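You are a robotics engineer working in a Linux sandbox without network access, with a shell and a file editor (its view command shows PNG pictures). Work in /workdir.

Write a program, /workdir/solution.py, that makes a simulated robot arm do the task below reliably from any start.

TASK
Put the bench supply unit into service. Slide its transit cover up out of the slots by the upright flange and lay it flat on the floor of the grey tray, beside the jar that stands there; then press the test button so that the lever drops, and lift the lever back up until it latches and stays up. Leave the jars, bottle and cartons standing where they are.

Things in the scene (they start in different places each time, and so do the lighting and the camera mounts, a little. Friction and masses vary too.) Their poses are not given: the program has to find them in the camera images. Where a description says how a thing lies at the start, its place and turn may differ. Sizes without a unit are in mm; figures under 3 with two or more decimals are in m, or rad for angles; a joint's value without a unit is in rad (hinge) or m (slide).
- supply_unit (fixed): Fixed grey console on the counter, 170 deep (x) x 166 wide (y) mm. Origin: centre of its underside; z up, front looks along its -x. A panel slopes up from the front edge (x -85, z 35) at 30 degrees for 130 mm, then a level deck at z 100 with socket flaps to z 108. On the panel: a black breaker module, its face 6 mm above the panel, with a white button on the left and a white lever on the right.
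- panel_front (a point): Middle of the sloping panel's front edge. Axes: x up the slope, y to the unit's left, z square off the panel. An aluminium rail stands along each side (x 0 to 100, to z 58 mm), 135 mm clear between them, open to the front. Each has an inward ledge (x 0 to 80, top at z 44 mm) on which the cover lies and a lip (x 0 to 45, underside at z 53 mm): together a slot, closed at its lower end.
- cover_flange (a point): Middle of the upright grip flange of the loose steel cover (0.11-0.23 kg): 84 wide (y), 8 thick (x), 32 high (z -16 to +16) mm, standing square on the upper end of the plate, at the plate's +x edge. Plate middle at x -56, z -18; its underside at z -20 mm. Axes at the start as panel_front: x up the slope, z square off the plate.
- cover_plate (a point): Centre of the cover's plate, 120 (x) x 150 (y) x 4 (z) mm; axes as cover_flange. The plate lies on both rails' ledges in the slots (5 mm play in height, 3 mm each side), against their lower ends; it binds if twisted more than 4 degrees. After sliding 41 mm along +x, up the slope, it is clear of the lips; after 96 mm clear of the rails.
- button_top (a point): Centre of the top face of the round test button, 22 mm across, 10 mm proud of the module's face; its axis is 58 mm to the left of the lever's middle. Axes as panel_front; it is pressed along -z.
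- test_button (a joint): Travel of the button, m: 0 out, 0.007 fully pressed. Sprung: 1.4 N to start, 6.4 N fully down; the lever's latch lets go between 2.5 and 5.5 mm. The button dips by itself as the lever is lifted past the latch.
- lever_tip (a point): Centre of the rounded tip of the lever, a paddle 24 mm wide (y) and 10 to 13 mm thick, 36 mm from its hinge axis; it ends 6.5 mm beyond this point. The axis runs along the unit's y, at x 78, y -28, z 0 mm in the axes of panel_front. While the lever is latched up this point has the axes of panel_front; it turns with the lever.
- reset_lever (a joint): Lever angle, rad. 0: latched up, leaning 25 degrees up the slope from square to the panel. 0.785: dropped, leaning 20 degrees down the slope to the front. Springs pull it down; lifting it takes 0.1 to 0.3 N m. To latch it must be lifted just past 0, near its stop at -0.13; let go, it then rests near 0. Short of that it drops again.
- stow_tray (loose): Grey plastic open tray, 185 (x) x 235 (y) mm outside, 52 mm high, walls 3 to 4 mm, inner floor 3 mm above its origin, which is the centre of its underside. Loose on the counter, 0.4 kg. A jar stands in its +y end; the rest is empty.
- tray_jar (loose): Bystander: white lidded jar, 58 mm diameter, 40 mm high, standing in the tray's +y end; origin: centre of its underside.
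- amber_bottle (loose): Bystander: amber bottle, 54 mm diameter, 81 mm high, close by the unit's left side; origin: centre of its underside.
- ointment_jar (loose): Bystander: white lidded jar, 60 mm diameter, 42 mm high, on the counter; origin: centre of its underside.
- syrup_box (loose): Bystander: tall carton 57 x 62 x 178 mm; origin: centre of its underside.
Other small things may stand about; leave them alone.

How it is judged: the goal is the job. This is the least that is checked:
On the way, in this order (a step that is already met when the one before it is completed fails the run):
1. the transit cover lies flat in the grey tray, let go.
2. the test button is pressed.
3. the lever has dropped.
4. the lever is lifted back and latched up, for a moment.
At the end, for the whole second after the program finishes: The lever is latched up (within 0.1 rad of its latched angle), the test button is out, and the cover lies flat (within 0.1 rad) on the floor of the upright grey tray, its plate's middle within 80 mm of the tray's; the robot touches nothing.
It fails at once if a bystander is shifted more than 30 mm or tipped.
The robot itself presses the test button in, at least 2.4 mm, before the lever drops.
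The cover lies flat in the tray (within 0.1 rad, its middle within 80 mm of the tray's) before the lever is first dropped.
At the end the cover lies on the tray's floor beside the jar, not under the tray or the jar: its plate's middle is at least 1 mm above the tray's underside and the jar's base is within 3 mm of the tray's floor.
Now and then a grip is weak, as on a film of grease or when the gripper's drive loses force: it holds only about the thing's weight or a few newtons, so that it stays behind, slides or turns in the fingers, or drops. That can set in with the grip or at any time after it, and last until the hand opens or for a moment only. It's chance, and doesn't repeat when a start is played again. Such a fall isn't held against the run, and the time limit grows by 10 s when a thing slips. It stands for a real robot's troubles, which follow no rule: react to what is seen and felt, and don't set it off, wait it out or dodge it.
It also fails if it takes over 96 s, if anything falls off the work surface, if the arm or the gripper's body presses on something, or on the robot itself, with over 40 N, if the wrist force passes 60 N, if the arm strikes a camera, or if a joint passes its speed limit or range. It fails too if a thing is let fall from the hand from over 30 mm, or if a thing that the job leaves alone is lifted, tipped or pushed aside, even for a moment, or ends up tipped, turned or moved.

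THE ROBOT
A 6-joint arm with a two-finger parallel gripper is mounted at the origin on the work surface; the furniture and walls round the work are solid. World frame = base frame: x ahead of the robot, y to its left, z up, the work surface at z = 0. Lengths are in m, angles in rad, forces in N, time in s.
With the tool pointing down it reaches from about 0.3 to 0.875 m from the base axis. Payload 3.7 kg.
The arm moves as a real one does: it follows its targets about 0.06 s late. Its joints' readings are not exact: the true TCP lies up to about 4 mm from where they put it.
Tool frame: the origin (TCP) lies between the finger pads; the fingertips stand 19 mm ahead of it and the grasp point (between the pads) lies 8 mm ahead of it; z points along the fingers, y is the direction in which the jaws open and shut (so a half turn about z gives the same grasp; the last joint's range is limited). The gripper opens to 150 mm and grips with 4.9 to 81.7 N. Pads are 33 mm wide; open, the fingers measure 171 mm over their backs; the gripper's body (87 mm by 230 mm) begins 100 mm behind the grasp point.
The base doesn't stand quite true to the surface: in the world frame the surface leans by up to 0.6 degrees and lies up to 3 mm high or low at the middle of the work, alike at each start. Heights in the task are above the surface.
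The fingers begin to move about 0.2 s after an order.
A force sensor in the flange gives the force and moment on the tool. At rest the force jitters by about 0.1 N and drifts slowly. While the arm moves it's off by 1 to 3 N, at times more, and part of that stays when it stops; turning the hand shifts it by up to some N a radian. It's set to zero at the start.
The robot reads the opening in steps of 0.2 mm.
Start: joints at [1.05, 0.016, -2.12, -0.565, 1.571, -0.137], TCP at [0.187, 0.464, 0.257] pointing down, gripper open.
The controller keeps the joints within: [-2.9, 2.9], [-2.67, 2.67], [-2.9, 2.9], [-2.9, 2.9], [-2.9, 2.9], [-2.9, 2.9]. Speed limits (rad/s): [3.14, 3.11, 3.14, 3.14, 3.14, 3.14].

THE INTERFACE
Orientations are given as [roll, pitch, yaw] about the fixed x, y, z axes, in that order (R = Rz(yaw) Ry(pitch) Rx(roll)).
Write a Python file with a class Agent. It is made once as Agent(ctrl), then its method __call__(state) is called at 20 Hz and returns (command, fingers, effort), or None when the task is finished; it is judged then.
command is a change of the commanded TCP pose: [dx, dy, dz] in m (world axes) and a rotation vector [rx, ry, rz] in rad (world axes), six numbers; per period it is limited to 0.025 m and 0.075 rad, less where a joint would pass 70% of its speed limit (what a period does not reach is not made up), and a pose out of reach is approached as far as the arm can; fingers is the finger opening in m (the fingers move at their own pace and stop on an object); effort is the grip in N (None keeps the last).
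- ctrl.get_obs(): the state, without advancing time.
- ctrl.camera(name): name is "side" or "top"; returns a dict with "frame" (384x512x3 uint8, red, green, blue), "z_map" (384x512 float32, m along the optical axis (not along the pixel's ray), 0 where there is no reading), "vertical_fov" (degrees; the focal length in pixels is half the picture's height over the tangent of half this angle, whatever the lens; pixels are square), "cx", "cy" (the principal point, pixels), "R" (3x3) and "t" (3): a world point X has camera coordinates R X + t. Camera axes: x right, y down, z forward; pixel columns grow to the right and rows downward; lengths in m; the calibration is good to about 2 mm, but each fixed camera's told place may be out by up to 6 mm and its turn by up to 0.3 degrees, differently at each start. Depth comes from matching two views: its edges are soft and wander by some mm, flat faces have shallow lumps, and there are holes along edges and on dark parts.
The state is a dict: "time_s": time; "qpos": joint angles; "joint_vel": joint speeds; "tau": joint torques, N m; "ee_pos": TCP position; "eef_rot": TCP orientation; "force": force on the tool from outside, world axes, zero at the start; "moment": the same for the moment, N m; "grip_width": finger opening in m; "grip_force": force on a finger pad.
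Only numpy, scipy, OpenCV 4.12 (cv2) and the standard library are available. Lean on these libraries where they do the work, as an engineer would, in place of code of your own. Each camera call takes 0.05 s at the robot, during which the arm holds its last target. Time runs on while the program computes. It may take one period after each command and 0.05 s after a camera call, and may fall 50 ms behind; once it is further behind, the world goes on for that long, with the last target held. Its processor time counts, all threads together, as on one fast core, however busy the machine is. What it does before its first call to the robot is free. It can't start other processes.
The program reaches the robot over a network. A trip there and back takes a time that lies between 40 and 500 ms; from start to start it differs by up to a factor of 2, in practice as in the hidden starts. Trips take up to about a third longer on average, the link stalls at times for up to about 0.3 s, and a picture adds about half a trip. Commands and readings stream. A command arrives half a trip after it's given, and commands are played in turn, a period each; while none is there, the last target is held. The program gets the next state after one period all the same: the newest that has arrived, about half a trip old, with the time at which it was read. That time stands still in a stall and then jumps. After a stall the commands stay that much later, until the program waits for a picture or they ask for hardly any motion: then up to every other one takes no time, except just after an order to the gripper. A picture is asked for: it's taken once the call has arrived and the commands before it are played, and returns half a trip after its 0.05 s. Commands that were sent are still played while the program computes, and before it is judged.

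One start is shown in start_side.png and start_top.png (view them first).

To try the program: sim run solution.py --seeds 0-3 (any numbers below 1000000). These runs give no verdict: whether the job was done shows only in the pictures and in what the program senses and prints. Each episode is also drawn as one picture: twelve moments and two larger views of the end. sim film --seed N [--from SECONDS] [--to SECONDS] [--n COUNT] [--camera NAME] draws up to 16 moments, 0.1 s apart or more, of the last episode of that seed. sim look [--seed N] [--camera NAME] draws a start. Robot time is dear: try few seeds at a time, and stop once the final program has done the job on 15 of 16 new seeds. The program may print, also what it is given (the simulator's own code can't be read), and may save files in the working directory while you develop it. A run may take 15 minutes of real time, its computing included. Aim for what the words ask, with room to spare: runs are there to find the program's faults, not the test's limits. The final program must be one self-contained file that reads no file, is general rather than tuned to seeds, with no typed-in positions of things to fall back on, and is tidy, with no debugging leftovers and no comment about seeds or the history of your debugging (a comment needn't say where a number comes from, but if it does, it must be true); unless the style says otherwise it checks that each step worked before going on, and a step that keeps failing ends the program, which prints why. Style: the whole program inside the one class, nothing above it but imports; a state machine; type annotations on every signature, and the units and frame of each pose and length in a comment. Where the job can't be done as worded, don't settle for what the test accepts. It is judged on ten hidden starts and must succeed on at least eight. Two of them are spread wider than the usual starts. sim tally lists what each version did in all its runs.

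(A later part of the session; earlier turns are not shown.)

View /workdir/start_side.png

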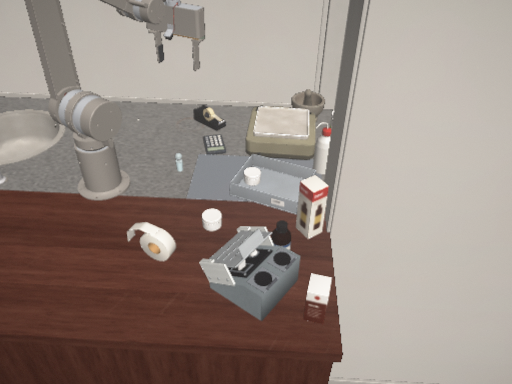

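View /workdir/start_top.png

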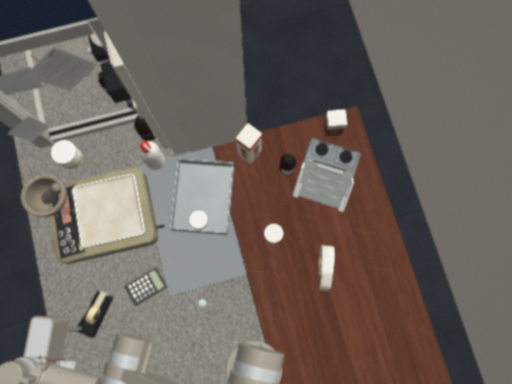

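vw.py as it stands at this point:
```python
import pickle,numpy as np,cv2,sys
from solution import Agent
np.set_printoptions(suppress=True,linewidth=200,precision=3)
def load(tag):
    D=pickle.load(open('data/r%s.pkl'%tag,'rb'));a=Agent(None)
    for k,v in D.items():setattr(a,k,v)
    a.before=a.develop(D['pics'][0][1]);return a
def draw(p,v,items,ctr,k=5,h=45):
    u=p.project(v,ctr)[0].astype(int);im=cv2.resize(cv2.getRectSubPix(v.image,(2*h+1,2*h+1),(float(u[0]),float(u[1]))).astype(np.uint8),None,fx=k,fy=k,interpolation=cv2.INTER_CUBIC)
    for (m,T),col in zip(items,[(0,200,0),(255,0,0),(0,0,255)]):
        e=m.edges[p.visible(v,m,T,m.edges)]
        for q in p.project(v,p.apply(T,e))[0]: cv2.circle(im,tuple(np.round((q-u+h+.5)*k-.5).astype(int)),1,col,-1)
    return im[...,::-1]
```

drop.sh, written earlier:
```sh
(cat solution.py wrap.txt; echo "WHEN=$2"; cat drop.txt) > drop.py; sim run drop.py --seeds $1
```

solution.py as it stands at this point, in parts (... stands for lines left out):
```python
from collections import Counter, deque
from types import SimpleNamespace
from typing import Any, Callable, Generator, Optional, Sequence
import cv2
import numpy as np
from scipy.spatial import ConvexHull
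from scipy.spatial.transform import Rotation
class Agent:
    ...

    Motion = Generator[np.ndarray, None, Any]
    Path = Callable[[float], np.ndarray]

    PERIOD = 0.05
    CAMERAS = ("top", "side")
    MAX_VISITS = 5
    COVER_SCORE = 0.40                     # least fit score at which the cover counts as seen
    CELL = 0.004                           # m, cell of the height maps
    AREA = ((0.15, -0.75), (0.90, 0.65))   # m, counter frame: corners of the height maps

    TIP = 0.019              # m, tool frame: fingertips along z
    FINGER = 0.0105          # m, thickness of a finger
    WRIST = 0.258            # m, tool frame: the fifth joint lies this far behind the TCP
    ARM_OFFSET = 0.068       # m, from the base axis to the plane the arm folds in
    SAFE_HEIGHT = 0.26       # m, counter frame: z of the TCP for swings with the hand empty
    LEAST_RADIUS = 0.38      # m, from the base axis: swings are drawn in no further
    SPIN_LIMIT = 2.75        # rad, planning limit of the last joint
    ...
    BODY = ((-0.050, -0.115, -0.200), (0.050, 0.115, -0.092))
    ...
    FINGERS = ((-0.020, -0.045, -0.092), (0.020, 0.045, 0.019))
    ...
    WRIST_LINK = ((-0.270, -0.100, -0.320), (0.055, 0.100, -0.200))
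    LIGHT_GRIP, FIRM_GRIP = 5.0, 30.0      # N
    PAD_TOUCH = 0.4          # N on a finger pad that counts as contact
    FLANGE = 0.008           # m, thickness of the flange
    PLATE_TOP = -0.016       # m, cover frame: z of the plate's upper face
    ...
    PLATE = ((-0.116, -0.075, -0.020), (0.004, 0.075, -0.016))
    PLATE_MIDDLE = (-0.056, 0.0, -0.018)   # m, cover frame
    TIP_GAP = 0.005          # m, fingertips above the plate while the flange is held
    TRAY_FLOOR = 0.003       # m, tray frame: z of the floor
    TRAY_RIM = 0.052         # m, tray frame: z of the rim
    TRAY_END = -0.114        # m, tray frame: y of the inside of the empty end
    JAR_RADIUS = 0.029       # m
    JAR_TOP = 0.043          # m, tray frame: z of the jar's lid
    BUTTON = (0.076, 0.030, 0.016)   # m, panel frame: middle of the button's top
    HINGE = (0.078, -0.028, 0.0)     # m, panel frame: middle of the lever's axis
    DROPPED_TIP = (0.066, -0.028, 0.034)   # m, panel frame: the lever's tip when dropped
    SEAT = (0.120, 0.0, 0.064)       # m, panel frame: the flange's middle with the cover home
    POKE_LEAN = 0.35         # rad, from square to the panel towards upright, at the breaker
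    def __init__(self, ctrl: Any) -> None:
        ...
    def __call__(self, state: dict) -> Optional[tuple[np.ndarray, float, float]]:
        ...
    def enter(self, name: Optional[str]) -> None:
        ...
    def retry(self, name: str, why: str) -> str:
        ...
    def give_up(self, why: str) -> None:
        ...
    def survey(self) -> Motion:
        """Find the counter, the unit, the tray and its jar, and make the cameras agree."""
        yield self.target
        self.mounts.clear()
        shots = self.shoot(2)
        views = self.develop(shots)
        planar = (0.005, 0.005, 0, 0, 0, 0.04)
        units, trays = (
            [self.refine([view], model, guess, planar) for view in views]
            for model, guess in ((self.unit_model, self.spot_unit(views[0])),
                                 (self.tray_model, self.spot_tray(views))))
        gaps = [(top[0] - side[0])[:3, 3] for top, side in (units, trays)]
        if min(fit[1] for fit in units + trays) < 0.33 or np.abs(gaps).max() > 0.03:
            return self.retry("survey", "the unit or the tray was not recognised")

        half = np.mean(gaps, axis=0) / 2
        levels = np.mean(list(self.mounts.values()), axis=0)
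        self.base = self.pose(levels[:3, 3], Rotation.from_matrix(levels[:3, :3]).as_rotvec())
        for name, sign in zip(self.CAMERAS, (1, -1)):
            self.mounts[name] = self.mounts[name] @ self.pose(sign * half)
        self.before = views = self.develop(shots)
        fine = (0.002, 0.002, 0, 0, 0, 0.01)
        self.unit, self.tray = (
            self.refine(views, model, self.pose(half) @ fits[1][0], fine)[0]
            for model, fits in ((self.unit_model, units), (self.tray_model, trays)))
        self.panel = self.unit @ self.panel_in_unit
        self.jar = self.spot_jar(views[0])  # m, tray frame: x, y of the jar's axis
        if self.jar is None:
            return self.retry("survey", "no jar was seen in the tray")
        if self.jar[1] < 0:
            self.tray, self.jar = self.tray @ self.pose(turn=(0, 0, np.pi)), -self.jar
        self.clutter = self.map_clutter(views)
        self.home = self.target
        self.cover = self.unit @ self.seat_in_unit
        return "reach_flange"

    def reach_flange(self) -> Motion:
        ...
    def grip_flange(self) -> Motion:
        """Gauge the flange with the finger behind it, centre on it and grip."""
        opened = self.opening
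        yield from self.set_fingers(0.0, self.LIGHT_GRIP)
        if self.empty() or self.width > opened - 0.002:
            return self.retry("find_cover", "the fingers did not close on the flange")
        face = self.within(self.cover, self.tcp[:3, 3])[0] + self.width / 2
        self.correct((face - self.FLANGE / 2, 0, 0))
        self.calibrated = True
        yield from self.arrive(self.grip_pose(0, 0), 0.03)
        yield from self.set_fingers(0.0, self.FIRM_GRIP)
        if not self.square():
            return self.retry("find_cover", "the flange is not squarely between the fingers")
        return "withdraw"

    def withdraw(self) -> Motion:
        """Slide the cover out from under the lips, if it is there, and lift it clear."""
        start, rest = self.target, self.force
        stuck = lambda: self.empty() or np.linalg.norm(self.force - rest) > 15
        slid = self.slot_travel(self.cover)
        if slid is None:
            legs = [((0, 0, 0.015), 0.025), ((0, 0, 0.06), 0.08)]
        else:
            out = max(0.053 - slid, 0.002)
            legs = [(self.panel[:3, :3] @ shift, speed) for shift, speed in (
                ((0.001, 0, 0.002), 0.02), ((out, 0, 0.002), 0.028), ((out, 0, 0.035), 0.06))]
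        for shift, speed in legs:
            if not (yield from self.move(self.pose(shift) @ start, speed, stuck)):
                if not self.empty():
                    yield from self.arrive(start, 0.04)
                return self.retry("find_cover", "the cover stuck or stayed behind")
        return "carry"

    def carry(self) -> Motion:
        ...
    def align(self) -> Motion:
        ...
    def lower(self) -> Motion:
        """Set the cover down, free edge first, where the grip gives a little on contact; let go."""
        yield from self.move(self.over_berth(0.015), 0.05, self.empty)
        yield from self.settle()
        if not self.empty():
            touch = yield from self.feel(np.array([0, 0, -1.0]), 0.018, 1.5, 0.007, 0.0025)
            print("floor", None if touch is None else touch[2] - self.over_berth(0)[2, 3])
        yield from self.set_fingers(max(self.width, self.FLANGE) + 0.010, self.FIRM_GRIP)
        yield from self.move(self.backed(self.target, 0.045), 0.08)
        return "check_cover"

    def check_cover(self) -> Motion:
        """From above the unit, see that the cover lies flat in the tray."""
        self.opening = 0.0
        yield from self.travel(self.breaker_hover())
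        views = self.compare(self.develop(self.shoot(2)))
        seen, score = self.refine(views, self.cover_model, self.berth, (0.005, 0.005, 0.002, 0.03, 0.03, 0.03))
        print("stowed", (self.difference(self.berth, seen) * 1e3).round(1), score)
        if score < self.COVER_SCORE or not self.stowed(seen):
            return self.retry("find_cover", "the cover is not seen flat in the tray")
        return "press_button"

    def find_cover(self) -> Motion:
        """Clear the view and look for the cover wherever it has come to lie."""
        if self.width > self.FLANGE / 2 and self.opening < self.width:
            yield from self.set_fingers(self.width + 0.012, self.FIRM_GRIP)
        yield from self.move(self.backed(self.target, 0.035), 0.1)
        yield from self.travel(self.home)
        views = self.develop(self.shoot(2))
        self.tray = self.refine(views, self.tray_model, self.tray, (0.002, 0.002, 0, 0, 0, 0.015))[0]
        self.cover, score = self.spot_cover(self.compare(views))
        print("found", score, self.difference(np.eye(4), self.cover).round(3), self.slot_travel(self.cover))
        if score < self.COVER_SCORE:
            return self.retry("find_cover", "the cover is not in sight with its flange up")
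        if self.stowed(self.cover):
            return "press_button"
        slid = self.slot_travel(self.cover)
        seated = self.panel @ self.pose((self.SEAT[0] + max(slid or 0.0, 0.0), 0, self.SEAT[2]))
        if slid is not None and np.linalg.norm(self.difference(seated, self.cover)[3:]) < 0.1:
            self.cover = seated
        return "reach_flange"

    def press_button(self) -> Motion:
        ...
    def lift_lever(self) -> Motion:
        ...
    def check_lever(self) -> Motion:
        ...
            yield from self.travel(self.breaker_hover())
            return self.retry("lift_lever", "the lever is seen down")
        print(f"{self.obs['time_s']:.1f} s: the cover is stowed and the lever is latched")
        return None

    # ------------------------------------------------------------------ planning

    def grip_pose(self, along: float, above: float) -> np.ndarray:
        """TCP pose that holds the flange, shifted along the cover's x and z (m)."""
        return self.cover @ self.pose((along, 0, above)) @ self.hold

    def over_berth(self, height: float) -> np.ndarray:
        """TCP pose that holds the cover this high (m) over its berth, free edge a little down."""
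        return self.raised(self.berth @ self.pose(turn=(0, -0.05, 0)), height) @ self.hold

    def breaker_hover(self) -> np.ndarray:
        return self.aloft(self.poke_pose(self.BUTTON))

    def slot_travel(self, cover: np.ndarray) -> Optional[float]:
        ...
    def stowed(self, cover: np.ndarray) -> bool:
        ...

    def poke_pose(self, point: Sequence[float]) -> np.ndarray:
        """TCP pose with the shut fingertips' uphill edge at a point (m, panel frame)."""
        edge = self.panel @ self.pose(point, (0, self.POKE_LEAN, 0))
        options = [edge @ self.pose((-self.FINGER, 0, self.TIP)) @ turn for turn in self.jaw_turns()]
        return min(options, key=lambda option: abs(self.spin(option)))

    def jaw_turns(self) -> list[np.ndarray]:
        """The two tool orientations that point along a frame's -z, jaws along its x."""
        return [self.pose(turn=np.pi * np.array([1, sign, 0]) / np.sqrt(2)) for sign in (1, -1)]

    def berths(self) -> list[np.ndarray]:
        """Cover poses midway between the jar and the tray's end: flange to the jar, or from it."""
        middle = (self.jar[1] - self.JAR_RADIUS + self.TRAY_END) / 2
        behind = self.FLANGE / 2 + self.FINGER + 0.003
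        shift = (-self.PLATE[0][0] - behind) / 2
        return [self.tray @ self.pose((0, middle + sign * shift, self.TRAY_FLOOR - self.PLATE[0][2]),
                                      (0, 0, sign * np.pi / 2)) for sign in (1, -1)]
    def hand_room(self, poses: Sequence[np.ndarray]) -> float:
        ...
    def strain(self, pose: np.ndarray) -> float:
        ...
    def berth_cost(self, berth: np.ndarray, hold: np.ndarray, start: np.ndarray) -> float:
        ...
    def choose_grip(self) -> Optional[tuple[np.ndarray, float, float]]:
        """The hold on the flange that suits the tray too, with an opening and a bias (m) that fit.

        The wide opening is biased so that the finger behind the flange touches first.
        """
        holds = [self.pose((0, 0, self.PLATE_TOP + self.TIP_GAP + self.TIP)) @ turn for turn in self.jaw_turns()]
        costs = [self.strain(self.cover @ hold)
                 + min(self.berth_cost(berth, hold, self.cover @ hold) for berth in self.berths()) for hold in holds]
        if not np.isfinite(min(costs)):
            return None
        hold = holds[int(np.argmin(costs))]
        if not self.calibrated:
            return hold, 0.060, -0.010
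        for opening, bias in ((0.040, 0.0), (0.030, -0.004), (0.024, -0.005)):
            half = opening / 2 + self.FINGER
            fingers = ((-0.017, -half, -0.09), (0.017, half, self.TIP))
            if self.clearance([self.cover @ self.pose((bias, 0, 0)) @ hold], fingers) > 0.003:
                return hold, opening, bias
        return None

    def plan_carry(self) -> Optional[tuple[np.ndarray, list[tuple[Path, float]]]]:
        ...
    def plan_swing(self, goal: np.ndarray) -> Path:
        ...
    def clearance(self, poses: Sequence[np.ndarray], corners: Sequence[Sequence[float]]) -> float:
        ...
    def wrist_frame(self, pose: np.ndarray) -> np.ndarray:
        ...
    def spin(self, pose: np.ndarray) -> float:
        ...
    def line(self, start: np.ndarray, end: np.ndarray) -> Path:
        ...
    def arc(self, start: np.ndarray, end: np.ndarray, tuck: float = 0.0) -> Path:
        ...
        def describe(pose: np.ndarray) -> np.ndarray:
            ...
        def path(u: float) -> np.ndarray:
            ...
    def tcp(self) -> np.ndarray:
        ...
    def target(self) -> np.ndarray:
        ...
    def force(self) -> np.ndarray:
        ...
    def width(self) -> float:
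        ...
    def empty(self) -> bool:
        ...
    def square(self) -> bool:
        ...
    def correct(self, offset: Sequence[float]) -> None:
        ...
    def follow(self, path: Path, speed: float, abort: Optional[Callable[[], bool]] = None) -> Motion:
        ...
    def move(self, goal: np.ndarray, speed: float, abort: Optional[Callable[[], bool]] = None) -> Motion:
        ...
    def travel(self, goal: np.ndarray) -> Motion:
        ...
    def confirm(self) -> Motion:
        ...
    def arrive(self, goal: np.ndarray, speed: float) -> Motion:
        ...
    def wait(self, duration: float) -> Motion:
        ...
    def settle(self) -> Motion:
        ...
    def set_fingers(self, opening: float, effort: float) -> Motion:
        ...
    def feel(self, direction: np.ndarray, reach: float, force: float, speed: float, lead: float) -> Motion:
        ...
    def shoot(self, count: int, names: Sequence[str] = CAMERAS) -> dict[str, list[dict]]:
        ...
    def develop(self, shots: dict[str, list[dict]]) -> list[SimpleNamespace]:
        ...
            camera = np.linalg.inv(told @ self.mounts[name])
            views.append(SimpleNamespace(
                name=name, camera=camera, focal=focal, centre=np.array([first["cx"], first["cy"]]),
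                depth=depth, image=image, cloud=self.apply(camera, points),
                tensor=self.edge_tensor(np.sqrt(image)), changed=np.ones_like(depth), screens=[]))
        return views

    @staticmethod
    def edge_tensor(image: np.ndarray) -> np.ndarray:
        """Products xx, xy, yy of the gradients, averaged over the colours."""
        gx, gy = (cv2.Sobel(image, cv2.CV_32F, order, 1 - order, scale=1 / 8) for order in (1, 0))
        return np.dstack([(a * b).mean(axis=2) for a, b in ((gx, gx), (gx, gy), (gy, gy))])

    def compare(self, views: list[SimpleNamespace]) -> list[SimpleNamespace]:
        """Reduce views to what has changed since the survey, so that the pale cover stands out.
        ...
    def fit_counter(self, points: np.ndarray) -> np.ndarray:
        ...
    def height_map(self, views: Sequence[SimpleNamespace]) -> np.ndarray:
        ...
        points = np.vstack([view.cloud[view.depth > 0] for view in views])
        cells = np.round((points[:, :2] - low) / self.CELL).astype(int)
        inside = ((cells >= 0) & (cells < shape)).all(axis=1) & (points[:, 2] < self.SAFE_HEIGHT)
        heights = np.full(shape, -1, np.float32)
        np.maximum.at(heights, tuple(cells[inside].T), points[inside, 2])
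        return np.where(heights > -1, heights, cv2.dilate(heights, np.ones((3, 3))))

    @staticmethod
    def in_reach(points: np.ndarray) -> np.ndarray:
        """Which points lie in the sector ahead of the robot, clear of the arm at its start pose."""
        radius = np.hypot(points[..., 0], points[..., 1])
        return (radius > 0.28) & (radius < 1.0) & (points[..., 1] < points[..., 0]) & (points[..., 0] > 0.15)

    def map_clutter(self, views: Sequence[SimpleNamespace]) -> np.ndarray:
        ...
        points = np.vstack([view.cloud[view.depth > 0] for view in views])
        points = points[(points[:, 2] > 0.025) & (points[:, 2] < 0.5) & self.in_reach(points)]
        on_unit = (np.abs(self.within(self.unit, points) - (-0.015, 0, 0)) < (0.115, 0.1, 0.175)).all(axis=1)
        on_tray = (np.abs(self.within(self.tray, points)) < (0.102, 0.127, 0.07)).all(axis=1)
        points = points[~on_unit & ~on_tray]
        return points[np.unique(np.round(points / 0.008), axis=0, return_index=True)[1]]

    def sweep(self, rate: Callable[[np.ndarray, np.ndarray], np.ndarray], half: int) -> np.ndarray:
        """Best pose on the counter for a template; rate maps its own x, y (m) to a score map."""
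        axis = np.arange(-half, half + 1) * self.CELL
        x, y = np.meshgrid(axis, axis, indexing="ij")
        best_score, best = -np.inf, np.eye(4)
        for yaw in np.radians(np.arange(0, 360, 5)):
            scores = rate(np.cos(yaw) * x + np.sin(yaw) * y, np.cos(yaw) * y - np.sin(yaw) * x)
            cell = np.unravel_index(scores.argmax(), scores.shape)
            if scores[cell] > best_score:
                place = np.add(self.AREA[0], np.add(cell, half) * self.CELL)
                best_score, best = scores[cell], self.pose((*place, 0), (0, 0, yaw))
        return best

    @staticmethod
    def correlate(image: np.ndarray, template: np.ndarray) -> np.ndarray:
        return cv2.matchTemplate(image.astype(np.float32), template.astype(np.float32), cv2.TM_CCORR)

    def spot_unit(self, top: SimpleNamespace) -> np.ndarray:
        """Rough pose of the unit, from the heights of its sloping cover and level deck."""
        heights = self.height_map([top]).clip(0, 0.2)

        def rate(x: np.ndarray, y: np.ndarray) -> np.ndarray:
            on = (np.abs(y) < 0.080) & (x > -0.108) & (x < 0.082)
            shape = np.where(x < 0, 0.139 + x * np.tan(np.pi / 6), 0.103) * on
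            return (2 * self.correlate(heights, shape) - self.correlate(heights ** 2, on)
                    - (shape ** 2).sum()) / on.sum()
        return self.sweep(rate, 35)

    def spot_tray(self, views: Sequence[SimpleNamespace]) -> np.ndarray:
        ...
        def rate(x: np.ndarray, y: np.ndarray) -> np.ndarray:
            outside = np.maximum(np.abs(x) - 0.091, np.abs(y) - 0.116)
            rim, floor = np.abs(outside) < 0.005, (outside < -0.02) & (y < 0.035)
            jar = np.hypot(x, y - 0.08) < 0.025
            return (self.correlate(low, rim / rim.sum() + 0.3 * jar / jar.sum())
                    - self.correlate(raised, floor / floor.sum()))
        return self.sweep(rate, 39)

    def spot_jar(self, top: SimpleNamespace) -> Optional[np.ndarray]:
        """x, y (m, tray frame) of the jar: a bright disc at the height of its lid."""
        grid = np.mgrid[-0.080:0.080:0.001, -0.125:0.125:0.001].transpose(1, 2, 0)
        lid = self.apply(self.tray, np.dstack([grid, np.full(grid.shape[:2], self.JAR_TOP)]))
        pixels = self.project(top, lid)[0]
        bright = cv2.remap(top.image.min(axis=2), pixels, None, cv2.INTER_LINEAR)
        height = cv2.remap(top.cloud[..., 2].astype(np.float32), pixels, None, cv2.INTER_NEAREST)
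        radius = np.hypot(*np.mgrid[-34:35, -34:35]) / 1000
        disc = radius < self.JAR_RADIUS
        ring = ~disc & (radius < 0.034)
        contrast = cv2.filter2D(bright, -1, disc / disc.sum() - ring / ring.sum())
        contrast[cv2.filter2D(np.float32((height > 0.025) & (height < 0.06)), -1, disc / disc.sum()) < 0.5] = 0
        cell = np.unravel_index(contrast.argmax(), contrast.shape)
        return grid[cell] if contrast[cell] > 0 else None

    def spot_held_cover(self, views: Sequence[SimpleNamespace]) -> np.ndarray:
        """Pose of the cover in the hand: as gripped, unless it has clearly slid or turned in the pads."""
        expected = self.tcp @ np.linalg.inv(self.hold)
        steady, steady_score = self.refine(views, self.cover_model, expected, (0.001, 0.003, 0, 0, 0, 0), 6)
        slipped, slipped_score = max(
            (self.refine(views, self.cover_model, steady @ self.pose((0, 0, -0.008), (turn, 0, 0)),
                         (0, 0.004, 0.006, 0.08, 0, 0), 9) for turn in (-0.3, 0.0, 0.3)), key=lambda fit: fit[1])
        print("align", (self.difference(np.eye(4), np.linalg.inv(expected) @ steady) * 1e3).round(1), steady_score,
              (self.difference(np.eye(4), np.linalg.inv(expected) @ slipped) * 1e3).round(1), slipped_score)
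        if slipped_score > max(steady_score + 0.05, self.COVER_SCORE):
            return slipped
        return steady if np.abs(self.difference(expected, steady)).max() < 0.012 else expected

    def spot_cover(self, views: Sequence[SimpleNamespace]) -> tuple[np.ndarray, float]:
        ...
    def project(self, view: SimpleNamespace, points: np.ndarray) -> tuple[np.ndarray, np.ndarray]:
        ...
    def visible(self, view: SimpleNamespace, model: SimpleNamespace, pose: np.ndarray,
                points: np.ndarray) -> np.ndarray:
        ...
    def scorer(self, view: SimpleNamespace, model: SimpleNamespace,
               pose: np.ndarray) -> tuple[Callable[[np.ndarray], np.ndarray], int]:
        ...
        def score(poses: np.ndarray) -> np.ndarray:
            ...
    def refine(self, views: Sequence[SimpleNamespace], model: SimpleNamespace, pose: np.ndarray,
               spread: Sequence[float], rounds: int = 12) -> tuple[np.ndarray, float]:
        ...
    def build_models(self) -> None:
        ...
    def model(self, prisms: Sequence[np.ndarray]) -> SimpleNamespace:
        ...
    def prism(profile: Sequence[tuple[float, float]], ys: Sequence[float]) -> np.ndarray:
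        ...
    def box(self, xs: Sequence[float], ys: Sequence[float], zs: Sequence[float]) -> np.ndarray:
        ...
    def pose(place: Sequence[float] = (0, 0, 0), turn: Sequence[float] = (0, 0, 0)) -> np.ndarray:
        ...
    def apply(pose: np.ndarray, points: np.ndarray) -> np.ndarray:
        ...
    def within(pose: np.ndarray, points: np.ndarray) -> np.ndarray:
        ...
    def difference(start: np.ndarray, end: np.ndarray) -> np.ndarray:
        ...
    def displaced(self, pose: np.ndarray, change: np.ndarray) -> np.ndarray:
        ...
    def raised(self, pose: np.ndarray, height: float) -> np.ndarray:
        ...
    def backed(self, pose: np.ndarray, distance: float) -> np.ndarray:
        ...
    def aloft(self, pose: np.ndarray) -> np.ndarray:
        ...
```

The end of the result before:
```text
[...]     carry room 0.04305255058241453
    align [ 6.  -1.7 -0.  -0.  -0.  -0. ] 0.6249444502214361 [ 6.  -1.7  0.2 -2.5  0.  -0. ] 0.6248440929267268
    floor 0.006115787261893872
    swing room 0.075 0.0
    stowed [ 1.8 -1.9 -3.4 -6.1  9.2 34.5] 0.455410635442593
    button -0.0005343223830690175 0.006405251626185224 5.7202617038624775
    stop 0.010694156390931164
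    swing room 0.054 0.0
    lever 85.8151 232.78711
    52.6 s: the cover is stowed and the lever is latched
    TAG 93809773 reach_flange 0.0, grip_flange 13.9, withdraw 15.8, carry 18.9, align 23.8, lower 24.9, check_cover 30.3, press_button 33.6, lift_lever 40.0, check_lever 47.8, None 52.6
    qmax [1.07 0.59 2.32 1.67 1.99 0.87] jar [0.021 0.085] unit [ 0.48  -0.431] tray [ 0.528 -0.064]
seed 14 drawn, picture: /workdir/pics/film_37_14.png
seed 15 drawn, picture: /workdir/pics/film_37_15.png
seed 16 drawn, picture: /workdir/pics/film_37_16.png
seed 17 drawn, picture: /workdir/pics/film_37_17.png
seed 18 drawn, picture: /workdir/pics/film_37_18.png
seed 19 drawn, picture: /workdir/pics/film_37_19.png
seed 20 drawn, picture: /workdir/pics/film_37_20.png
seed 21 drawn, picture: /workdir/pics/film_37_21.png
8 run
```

```bash
cd /workdir; python3 - <<'E'
import pickle,glob,numpy as np,cv2
for f in sorted(glob.glob('data/r*.pkl')):
    L=pickle.load(open(f,'rb'))['log'];l=[x[1] for x in L if x[0] in('withdraw','carry','align')]
    print(f,'%.1f'%min(x['grip_force'] for x in l),'%.1f %.1f'%(min(x['grip_width'] for x in l)*1e3,max(x['grip_width'] for x in l)*1e3),end=' | ')
cv2.imwrite('pics/a.png',np.vstack([np.hstack([cv2.imread('pics/film_37_%d.png'%s)[675:,:600] for s in r]) for r in((14,15,16,17),(18,19,20,21))]))
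E
```

View /workdir/pics/a.png

```text
data/r11551781.pkl 29.9 7.8 8.0 | data/r11708722.pkl 30.0 7.8 7.8 | data/r32089041.pkl 0.0 7.8 16.1 | data/r32709682.pkl 30.0 7.8 7.8 | data/r32740187.pkl 30.0 7.8 7.8 | data/r32763244.pkl 30.0 7.8 7.8 | data/r32801551.pkl 29.9 7.8 8.0 | data/r33123835.pkl 30.0 7.8 8.0 | data/r33253371.pkl 30.0 7.8 8.0 | data/r33383405.pkl 30.0 7.8 8.0 | data/r33605470.pkl 30.0 7.8 7.8 | data/r37412879.pkl 30.0 7.8 8.0 | data/r37693791.pkl 29.9 7.8 8.0 | data/r37766851.pkl 29.9 7.8 8.0 | data/r37836494.pkl 30.0 7.8 8.0 | data/r56679369.pkl 0.0 7.8 14.1 | data/r75393797.pkl 30.0 7.8 8.0 | data/r77112707.pkl 30.0 7.8 8.0 | data/r78254179.pkl 30.0 7.8 8.0 | data/r79658682.pkl 30.0 7.8 8.0 | data/r80983948.pkl 29.9 7.8 8.0 | data/r83465020.pkl 30.0 7.8 8.0 | data/r93809773.pkl 30.0 7.8 7.8 |
```

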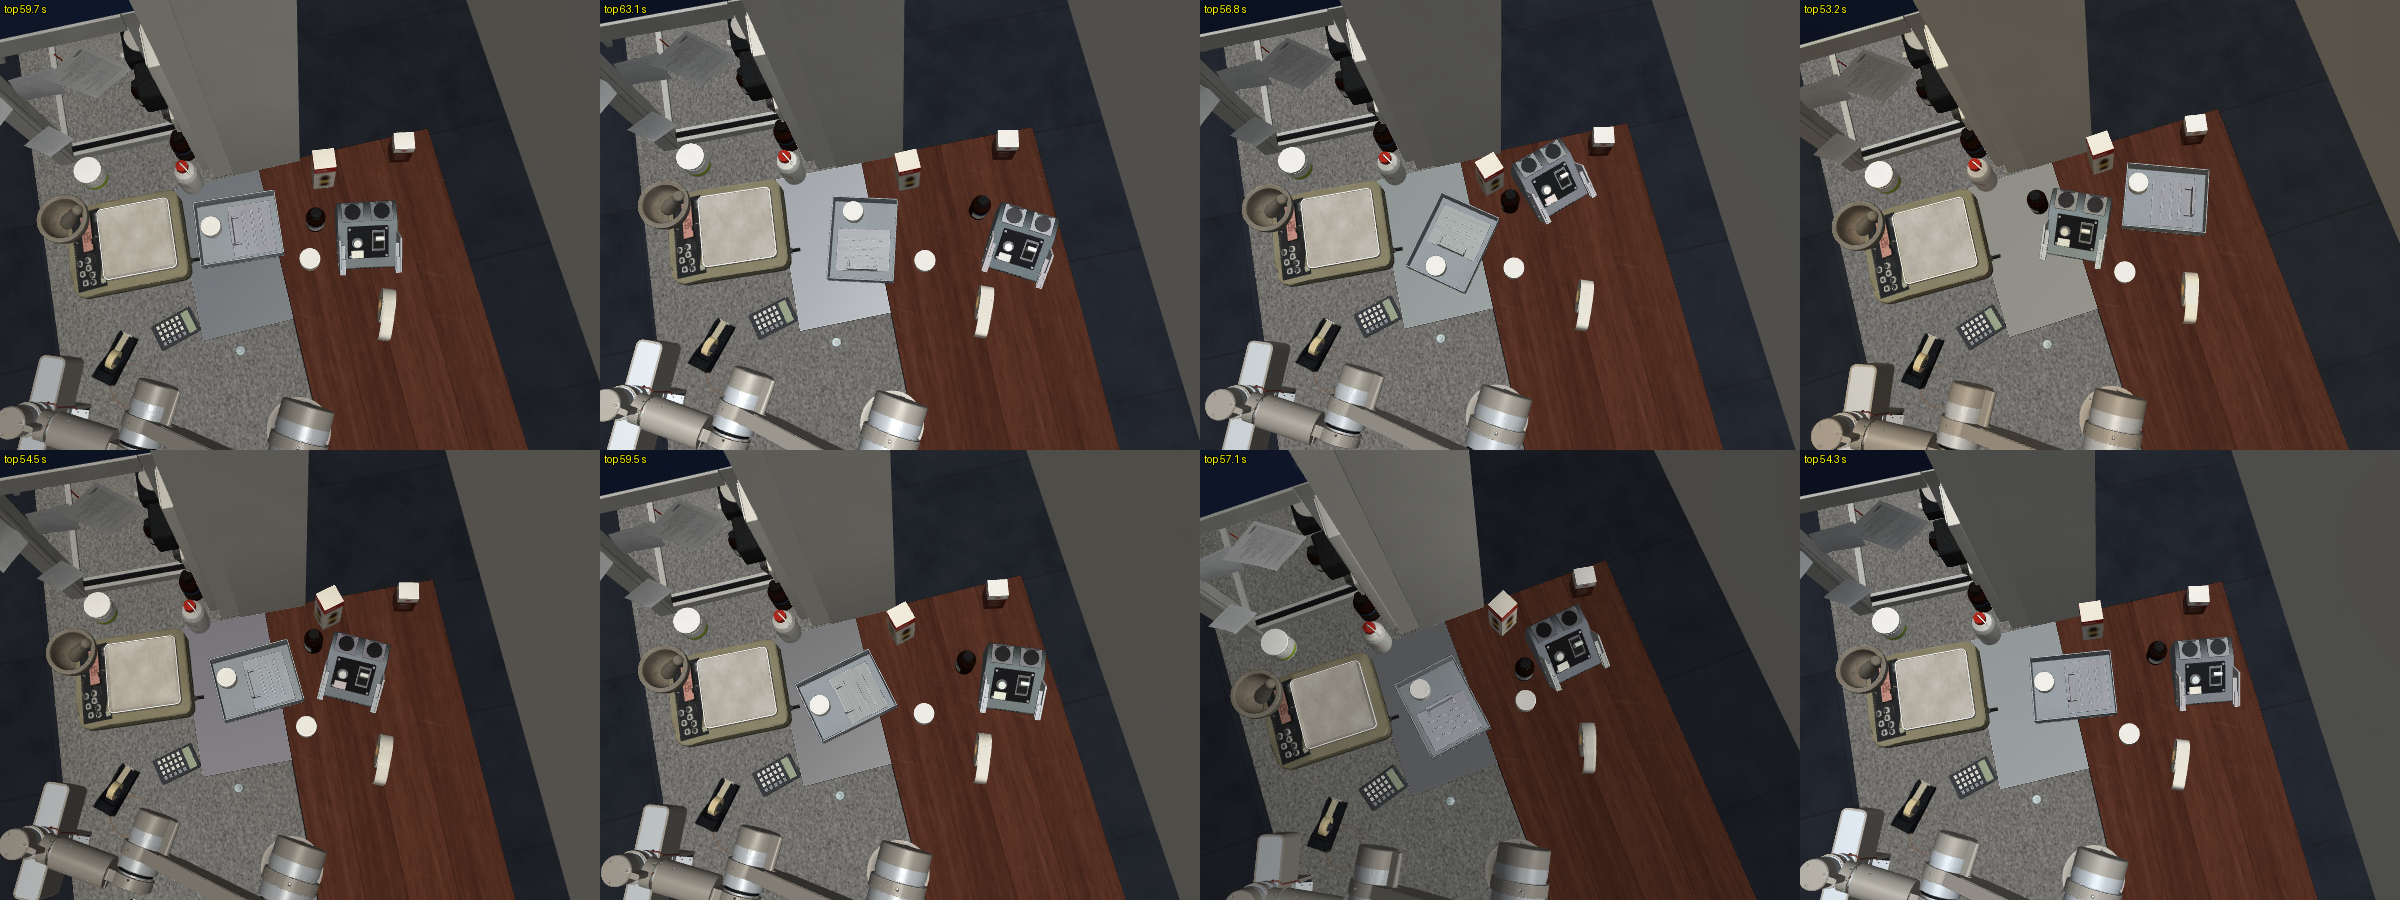

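```bash
cd /workdir; python3 - <<'E'
s=open('solution.py').read()
def rep(a,b):
    global s
    assert s.count(a)>=1,a
    s=s.replace(a,b)
def between(a,b,new):
    global s
    i=s.index(a);j=s.index(b,i);s=s[:i]+new+s[j:]
between("    def sweep(","    @staticmethod\n    def correlate",'''    def sweep(self, rate: Callable[[np.ndarray, np.ndarray], np.ndarray], half: int) -> list[np.ndarray]:
        """The three best separate poses on the counter for a template, half cells in radius.

        rate maps the template's own x, y (m) to a map of scores.
        """
        axis = np.arange(-half, half + 1) * self.CELL
        x, y = np.meshgrid(axis, axis, indexing="ij")
        yaws = np.radians(np.arange(0, 360, 5))
        scores = np.array([rate(np.cos(yaw) * x + np.sin(yaw) * y, np.cos(yaw) * y - np.sin(yaw) * x) for yaw in yaws])
        poses = []
        for _ in range(3):
            k, i, j = np.unravel_index(scores.argmax(), scores.shape)
            place = np.add(self.AREA[0], np.add((i, j), half) * self.CELL)
            poses.append(self.pose((*place, 0), (0, 0, yaws[k])))
            scores[:, max(i - half, 0):i + half, max(j - half, 0):j + half] = -np.inf
        return poses

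''')
rep('''top: SimpleNamespace) -> np.ndarray:
        """Rough pose of the unit,''','''top: SimpleNamespace) -> list[np.ndarray]:
        """Rough poses the unit may have,''')
rep('''-> np.ndarray:
        """Rough pose of the tray:''','''-> list[np.ndarray]:
        """Rough poses the tray may have:''')
between("        planar = (","        gaps = [",'''        units = self.fit_standing(views, self.unit_model, self.spot_unit(views[0]))
        trays = self.fit_standing(views, self.tray_model, self.spot_tray(views))
''')
rep("    def spot_jar(",'''    def fit_standing(self, views: Sequence[SimpleNamespace], model: SimpleNamespace,
                     guesses: Sequence[np.ndarray]) -> list[tuple[np.ndarray, float]]:
        """Pose and score, in each view on its own, of the best guess at a thing on the counter."""
        spread = (0.006, 0.006, 0, 0, 0, 0.04)
        guess = max(guesses, key=lambda pose: self.refine(views, model, pose, spread, 3)[1])
        return [self.refine([view], model, guess, spread) for view in views]

    def spot_jar(''')
rep("COVER_SCORE = 0.40                     # least fit score at which the cover counts as seen","LEAST_SCORE = 0.33                     # fit score below which a thing counts as not seen")
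rep("self.COVER_SCORE):\n            return slipped","0.5):\n            return slipped")
rep("self.COVER_SCORE","self.LEAST_SCORE");rep("< 0.33 or","< self.LEAST_SCORE or")
rep("(0.001, 0.003, 0, 0, 0, 0), 6)","(0.002, 0.005, 0, 0, 0, 0), 9)")
rep("return steady if np.abs(self.difference(expected, steady)).max() < 0.012 else expected","credible = steady_score > self.LEAST_SCORE and np.abs(self.difference(expected, steady)).max() < 0.022\n        return steady if credible else expected")
rep("5.0, 30.0 ","5.0, 24.0 ")
rep("((0.040, 0.0), (0.030, -0.004), (0.024, -0.005))","((0.050, 0.0), (0.038, 0.0), (0.034, -0.005), (0.024, -0.003))")
rep('''between the fingers")
''','''between the fingers")
        if self.obs["grip_force"] < self.FIRM_GRIP / 2:
            yield from self.set_fingers(0.024, self.FIRM_GRIP)
            return self.retry("grip_flange", "the grip is weak")
''')
rep('''                if not self.empty():
                    yield from self.arrive(start, 0.04)
''','''                yield from self.move(self.tcp, 0.06)
''')
rep('''        yield from self.move(self.over_berth(0.015), 0.05, self.empty)
        yield from self.settle()
''','''        start, rest = self.target, self.force
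        blocked = lambda: (self.force - rest)[2] > 8
        yield from self.move(self.over_berth(0.015), 0.05, lambda: self.empty() or blocked())
        if not blocked():
            yield from self.settle()
        if blocked():
            yield from self.arrive(start, 0.08)
            return self.retry("align", "the cover met something above the tray's floor")
''')
open('solution.py','w').write(s)
E
sed -i 's/WHEN\[1\]+8/WHEN[1]+WHEN[3]/' drop.txt
bash drop.sh 22 "('carry',48,.016,8)" & 
sleep 3; (cat solution.py wrap.txt; echo "WHEN=('carry',40,.0088,2)"; cat drop.txt) > drop2.py; sim run drop2.py --seeds 23 > o2.txt; wait; cat o2.txt
(cat solution.py wrap.txt; echo "WHEN=('withdraw',8,.15,400)"; cat drop.txt | sed 's/if WHEN\[1\]<=s.n<WHEN\[1\]+WHEN\[3\]: r=(r\[0\],WHEN\[2\],r\[2\])/if s.n==WHEN[1]: s.routine=s.find_cover();s.state="find_cover"/') > drop3.py; sim run drop3.py --seeds 24
```

```text
seed 22: ran (30.39 s, 2.62 s of it while the program computed)
  peaks (forces smoothed over 0.04 s; joint_speed as a share of its limit): {'wrist_N': 18.32, 'joint_speed': 0.37}
  printed:
    swing room 0.056 0.0
    correct [ 0.      0.     -0.0013]
    correct [0.0009 0.     0.    ]
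    carry room 0.039320254337468566
    23.3 s: the cover slipped out on the way; going to 'find_cover'
    swing room 0.119 0.0
    found 0.8174243504762017 [ 0.451 -0.095  0.048  0.282  0.48   0.748] None
    26.7 s: giving up, the hand has no room to take the cover to the tray
    TAG 23823705 reach_flange 0.0, grip_flange 14.3, withdraw 16.4, carry 19.5, find_cover 23.3, reach_flange 26.7, None 26.7
    qmax [1.05 0.67 2.39 1.92 1.78 1.27] jar [-0.012  0.076] unit [ 0.538 -0.361] tray [0.482 0.022]
seed 22 drawn, picture: /workdir/pics/film_38_22.png
1 run
seed 23: stopped at 96.01 s: out of time (96.01 s, 3.66 s of it while the program computed)
  peaks (forces smoothed over 0.04 s; joint_speed as a share of its limit): {'wrist_N': 30.9, 'joint_speed': 0.4}
  printed:
    swing room 0.104 0.0
    correct [0.     0.     0.0002]
    correct [0.0065 0.     0.    ]
    carry room 0.03781707419536878
    20.6 s: the cover slipped out on the way; going to 'find_cover'
    swing room 0.065 0.0
    found 0.7820218359354053 [ 0.506 -0.277  0.082 -0.524 -0.293 -1.552] None
    swing room 0.061 0.0
    correct [-0.  0.  0.]
    39.5 s: the cover stuck or stayed behind; going to 'find_cover'
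    swing room 0.06 0.0
    found 0.7838270252273216 [ 0.504 -0.277  0.083 -0.518 -0.3   -1.54 ] None
    swing room 0.055 0.05
    correct [-0.0002  0.      0.    ]
    carry room 0.03876834141484216
    align [ 5.   1.1  0.   0.  -0.  -0. ] 0.7423139633628653 [  5.    1.9   0.4 -27.8   0.   -0. ] 0.7472392152193137
    floor 0.008242599163962843
    swing room 0.067 0.0
    stowed [ 0.3  3.8 -2.7 12.1 -4.8 11.6] 0.6369215040641244
    button -0.00013892991875772196 0.006406482608152179 5.327543828207941
    stop 0.010878863919360982
    swing room 0.108 0.0
seed 23 drawn, picture: /workdir/pics/film_39_23.png
1 run
seed 24: ran (74.8 s, 2.79 s of it while the program computed)
  peaks (forces smoothed over 0.04 s; joint_speed as a share of its limit): {'wrist_N': 20.37, 'joint_speed': 0.39}
  printed:
    swing room 0.079 0.0
    correct [0.     0.     0.0093]
    correct [0.0068 0.     0.    ]
    swing room 0.071 0.0
    found 0.5542134719281054 [ 0.41  -0.421  0.151 -0.136 -0.5   -0.617] 0.0023625221244383933
    swing room 0.074 0.0
    correct [0.0001 0.     0.    ]
    carry room 0.029011009040307276
    align [ 2.5 -7.9  0.  -0.   0.  -0. ] 0.6758170071658465 [ 2.5 -8.1 -1.1 20.3 -0.  -0. ] 0.6823044596319792
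    floor 0.008060357232508059
    swing room 0.092 0.0
    stowed [-0.3 -0.6  0.6 18.2 -3.1  7.9] 0.6574494183741932
    button -0.0006420357530921806 0.006390837865065411 5.73244658904351
    stop 0.010331520770469121
    swing room 0.077 0.0
    lever 100.765625 245.97266
    72.9 s: the cover is stowed and the lever is latched
    TAG 15504162 reach_flange 0.0, grip_flange 11.5, withdraw 13.9, reach_flange 20.2, grip_flange 31.2, withdraw 33.3, carry 36.3, align 42.1, lower 43.5, check_cover 48.9, press_button 53.3, lift_lever 60.2, check_lever 68.3, None 72.9
    qmax [1.06 0.67 2.55 2.09 1.79 1.28] jar [-0.038  0.081] unit [ 0.416 -0.43 ] tray [ 0.495 -0.032]
seed 24 drawn, picture: /workdir/pics/film_40_24.png
1 run
```

View /workdir/pics/film_38_22.png

View /workdir/pics/film_39_23.png

```bash
cd /workdir; cat > t8.py <<'E'
from vw import *
a=load(sys.argv[1]);a.calibrated=True
holds = [a.pose((0, 0, a.PLATE_TOP + a.TIP_GAP + a.TIP)) @ turn for turn in a.jaw_turns()]
for h in holds:
    p=a.cover@h;w=p@a.pose(turn=(0,0,-a.spin(p)))
    print(a.spin(p),a.clearance([p],a.BODY),a.clearance([w],a.WRIST_LINK),a.strain(p),[a.berth_cost(b,h,p) for b in a.berths()])
    for o,b in((0.050, 0.0), (0.038, 0.0), (0.034, -0.005), (0.024, -0.003)):
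        half=o/2+a.FINGER;print(a.clearance([a.cover@a.pose((b,0,0))@h],((-0.017, -half, -0.09), (0.017, half, a.TIP))))
E
python3 t8.py 23823705
```

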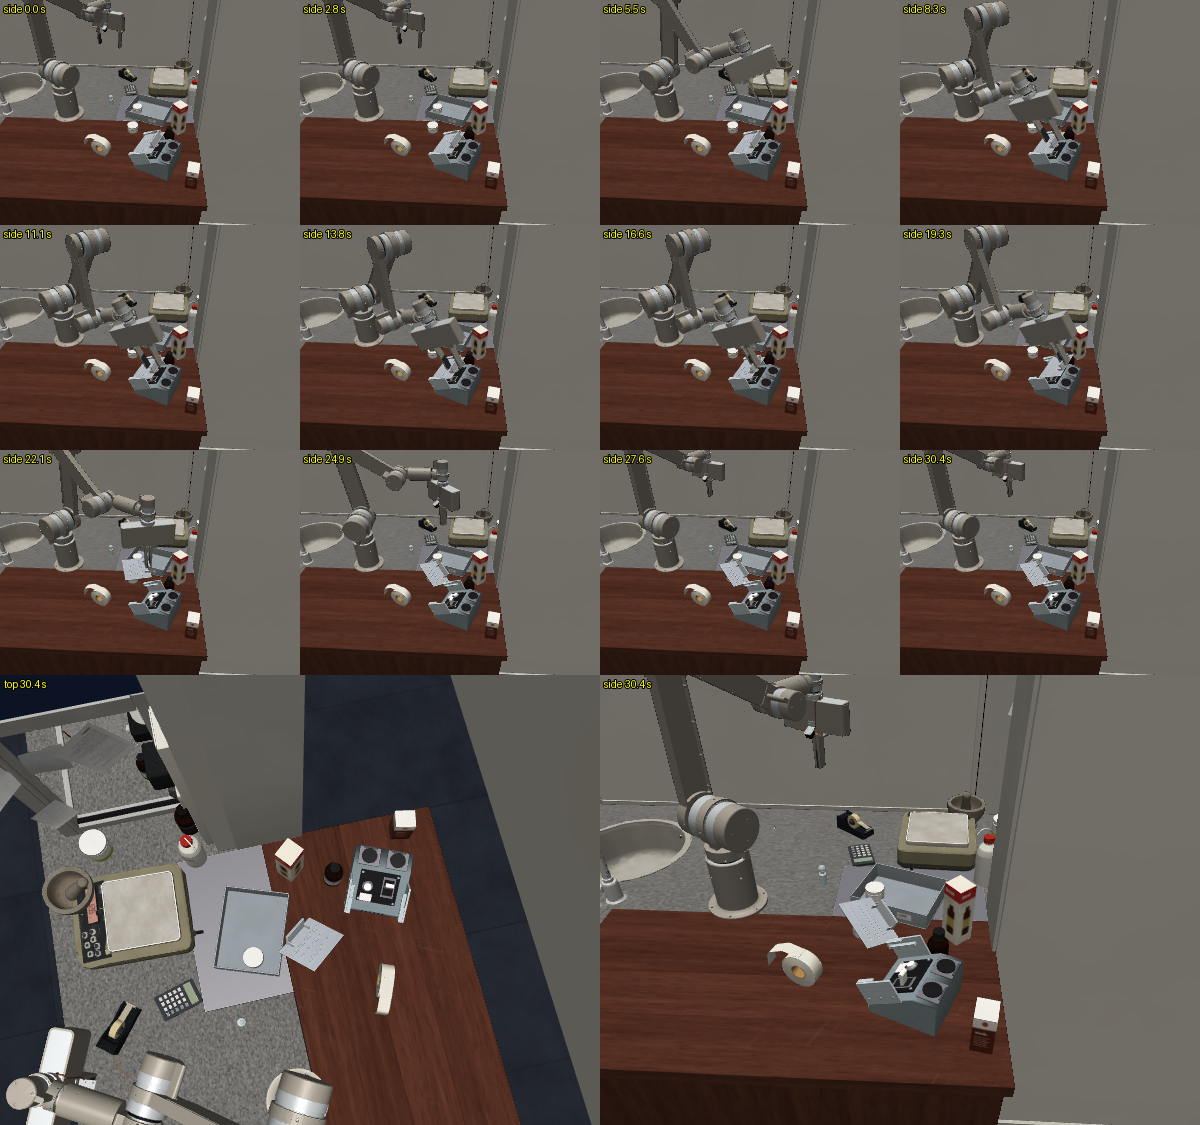

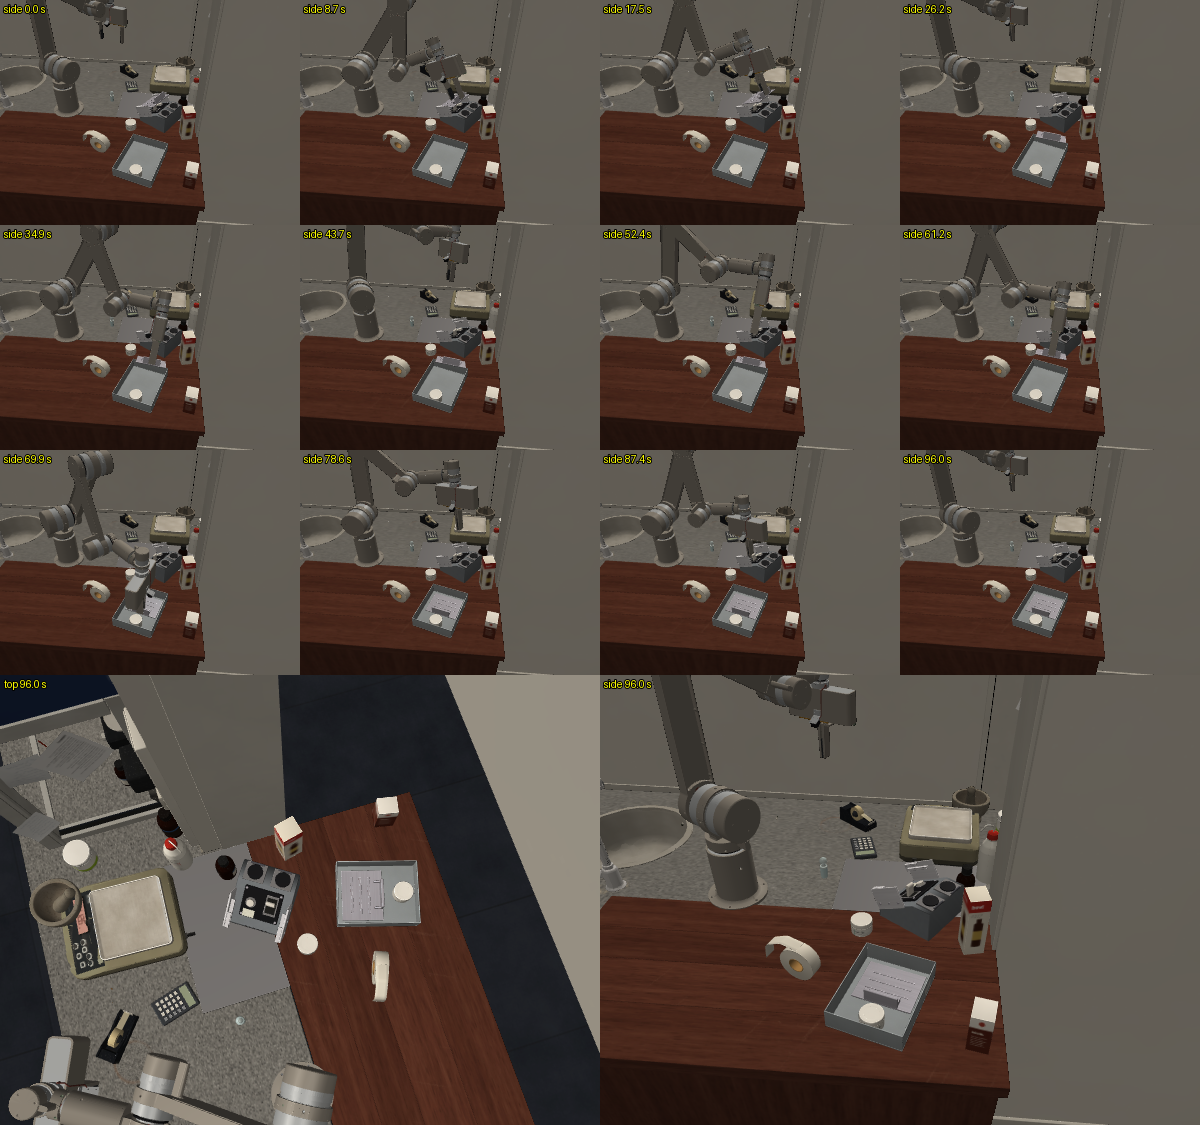

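```text
-2.623359704755481 -0.0016255321544784637 0.02269937463438044 inf [4.444585185799705, inf]
-0.0044264129538451776
-0.000611222530916368
0.004203967892012425
0.005903589235499256
0.5182329488343123 -0.0016255321544784637 0.02269937463438044 inf [1.8386001213798808, inf]
-0.0044264129538451776
-0.000611222530916368
0.004203967892012425
0.00590358923549926
```

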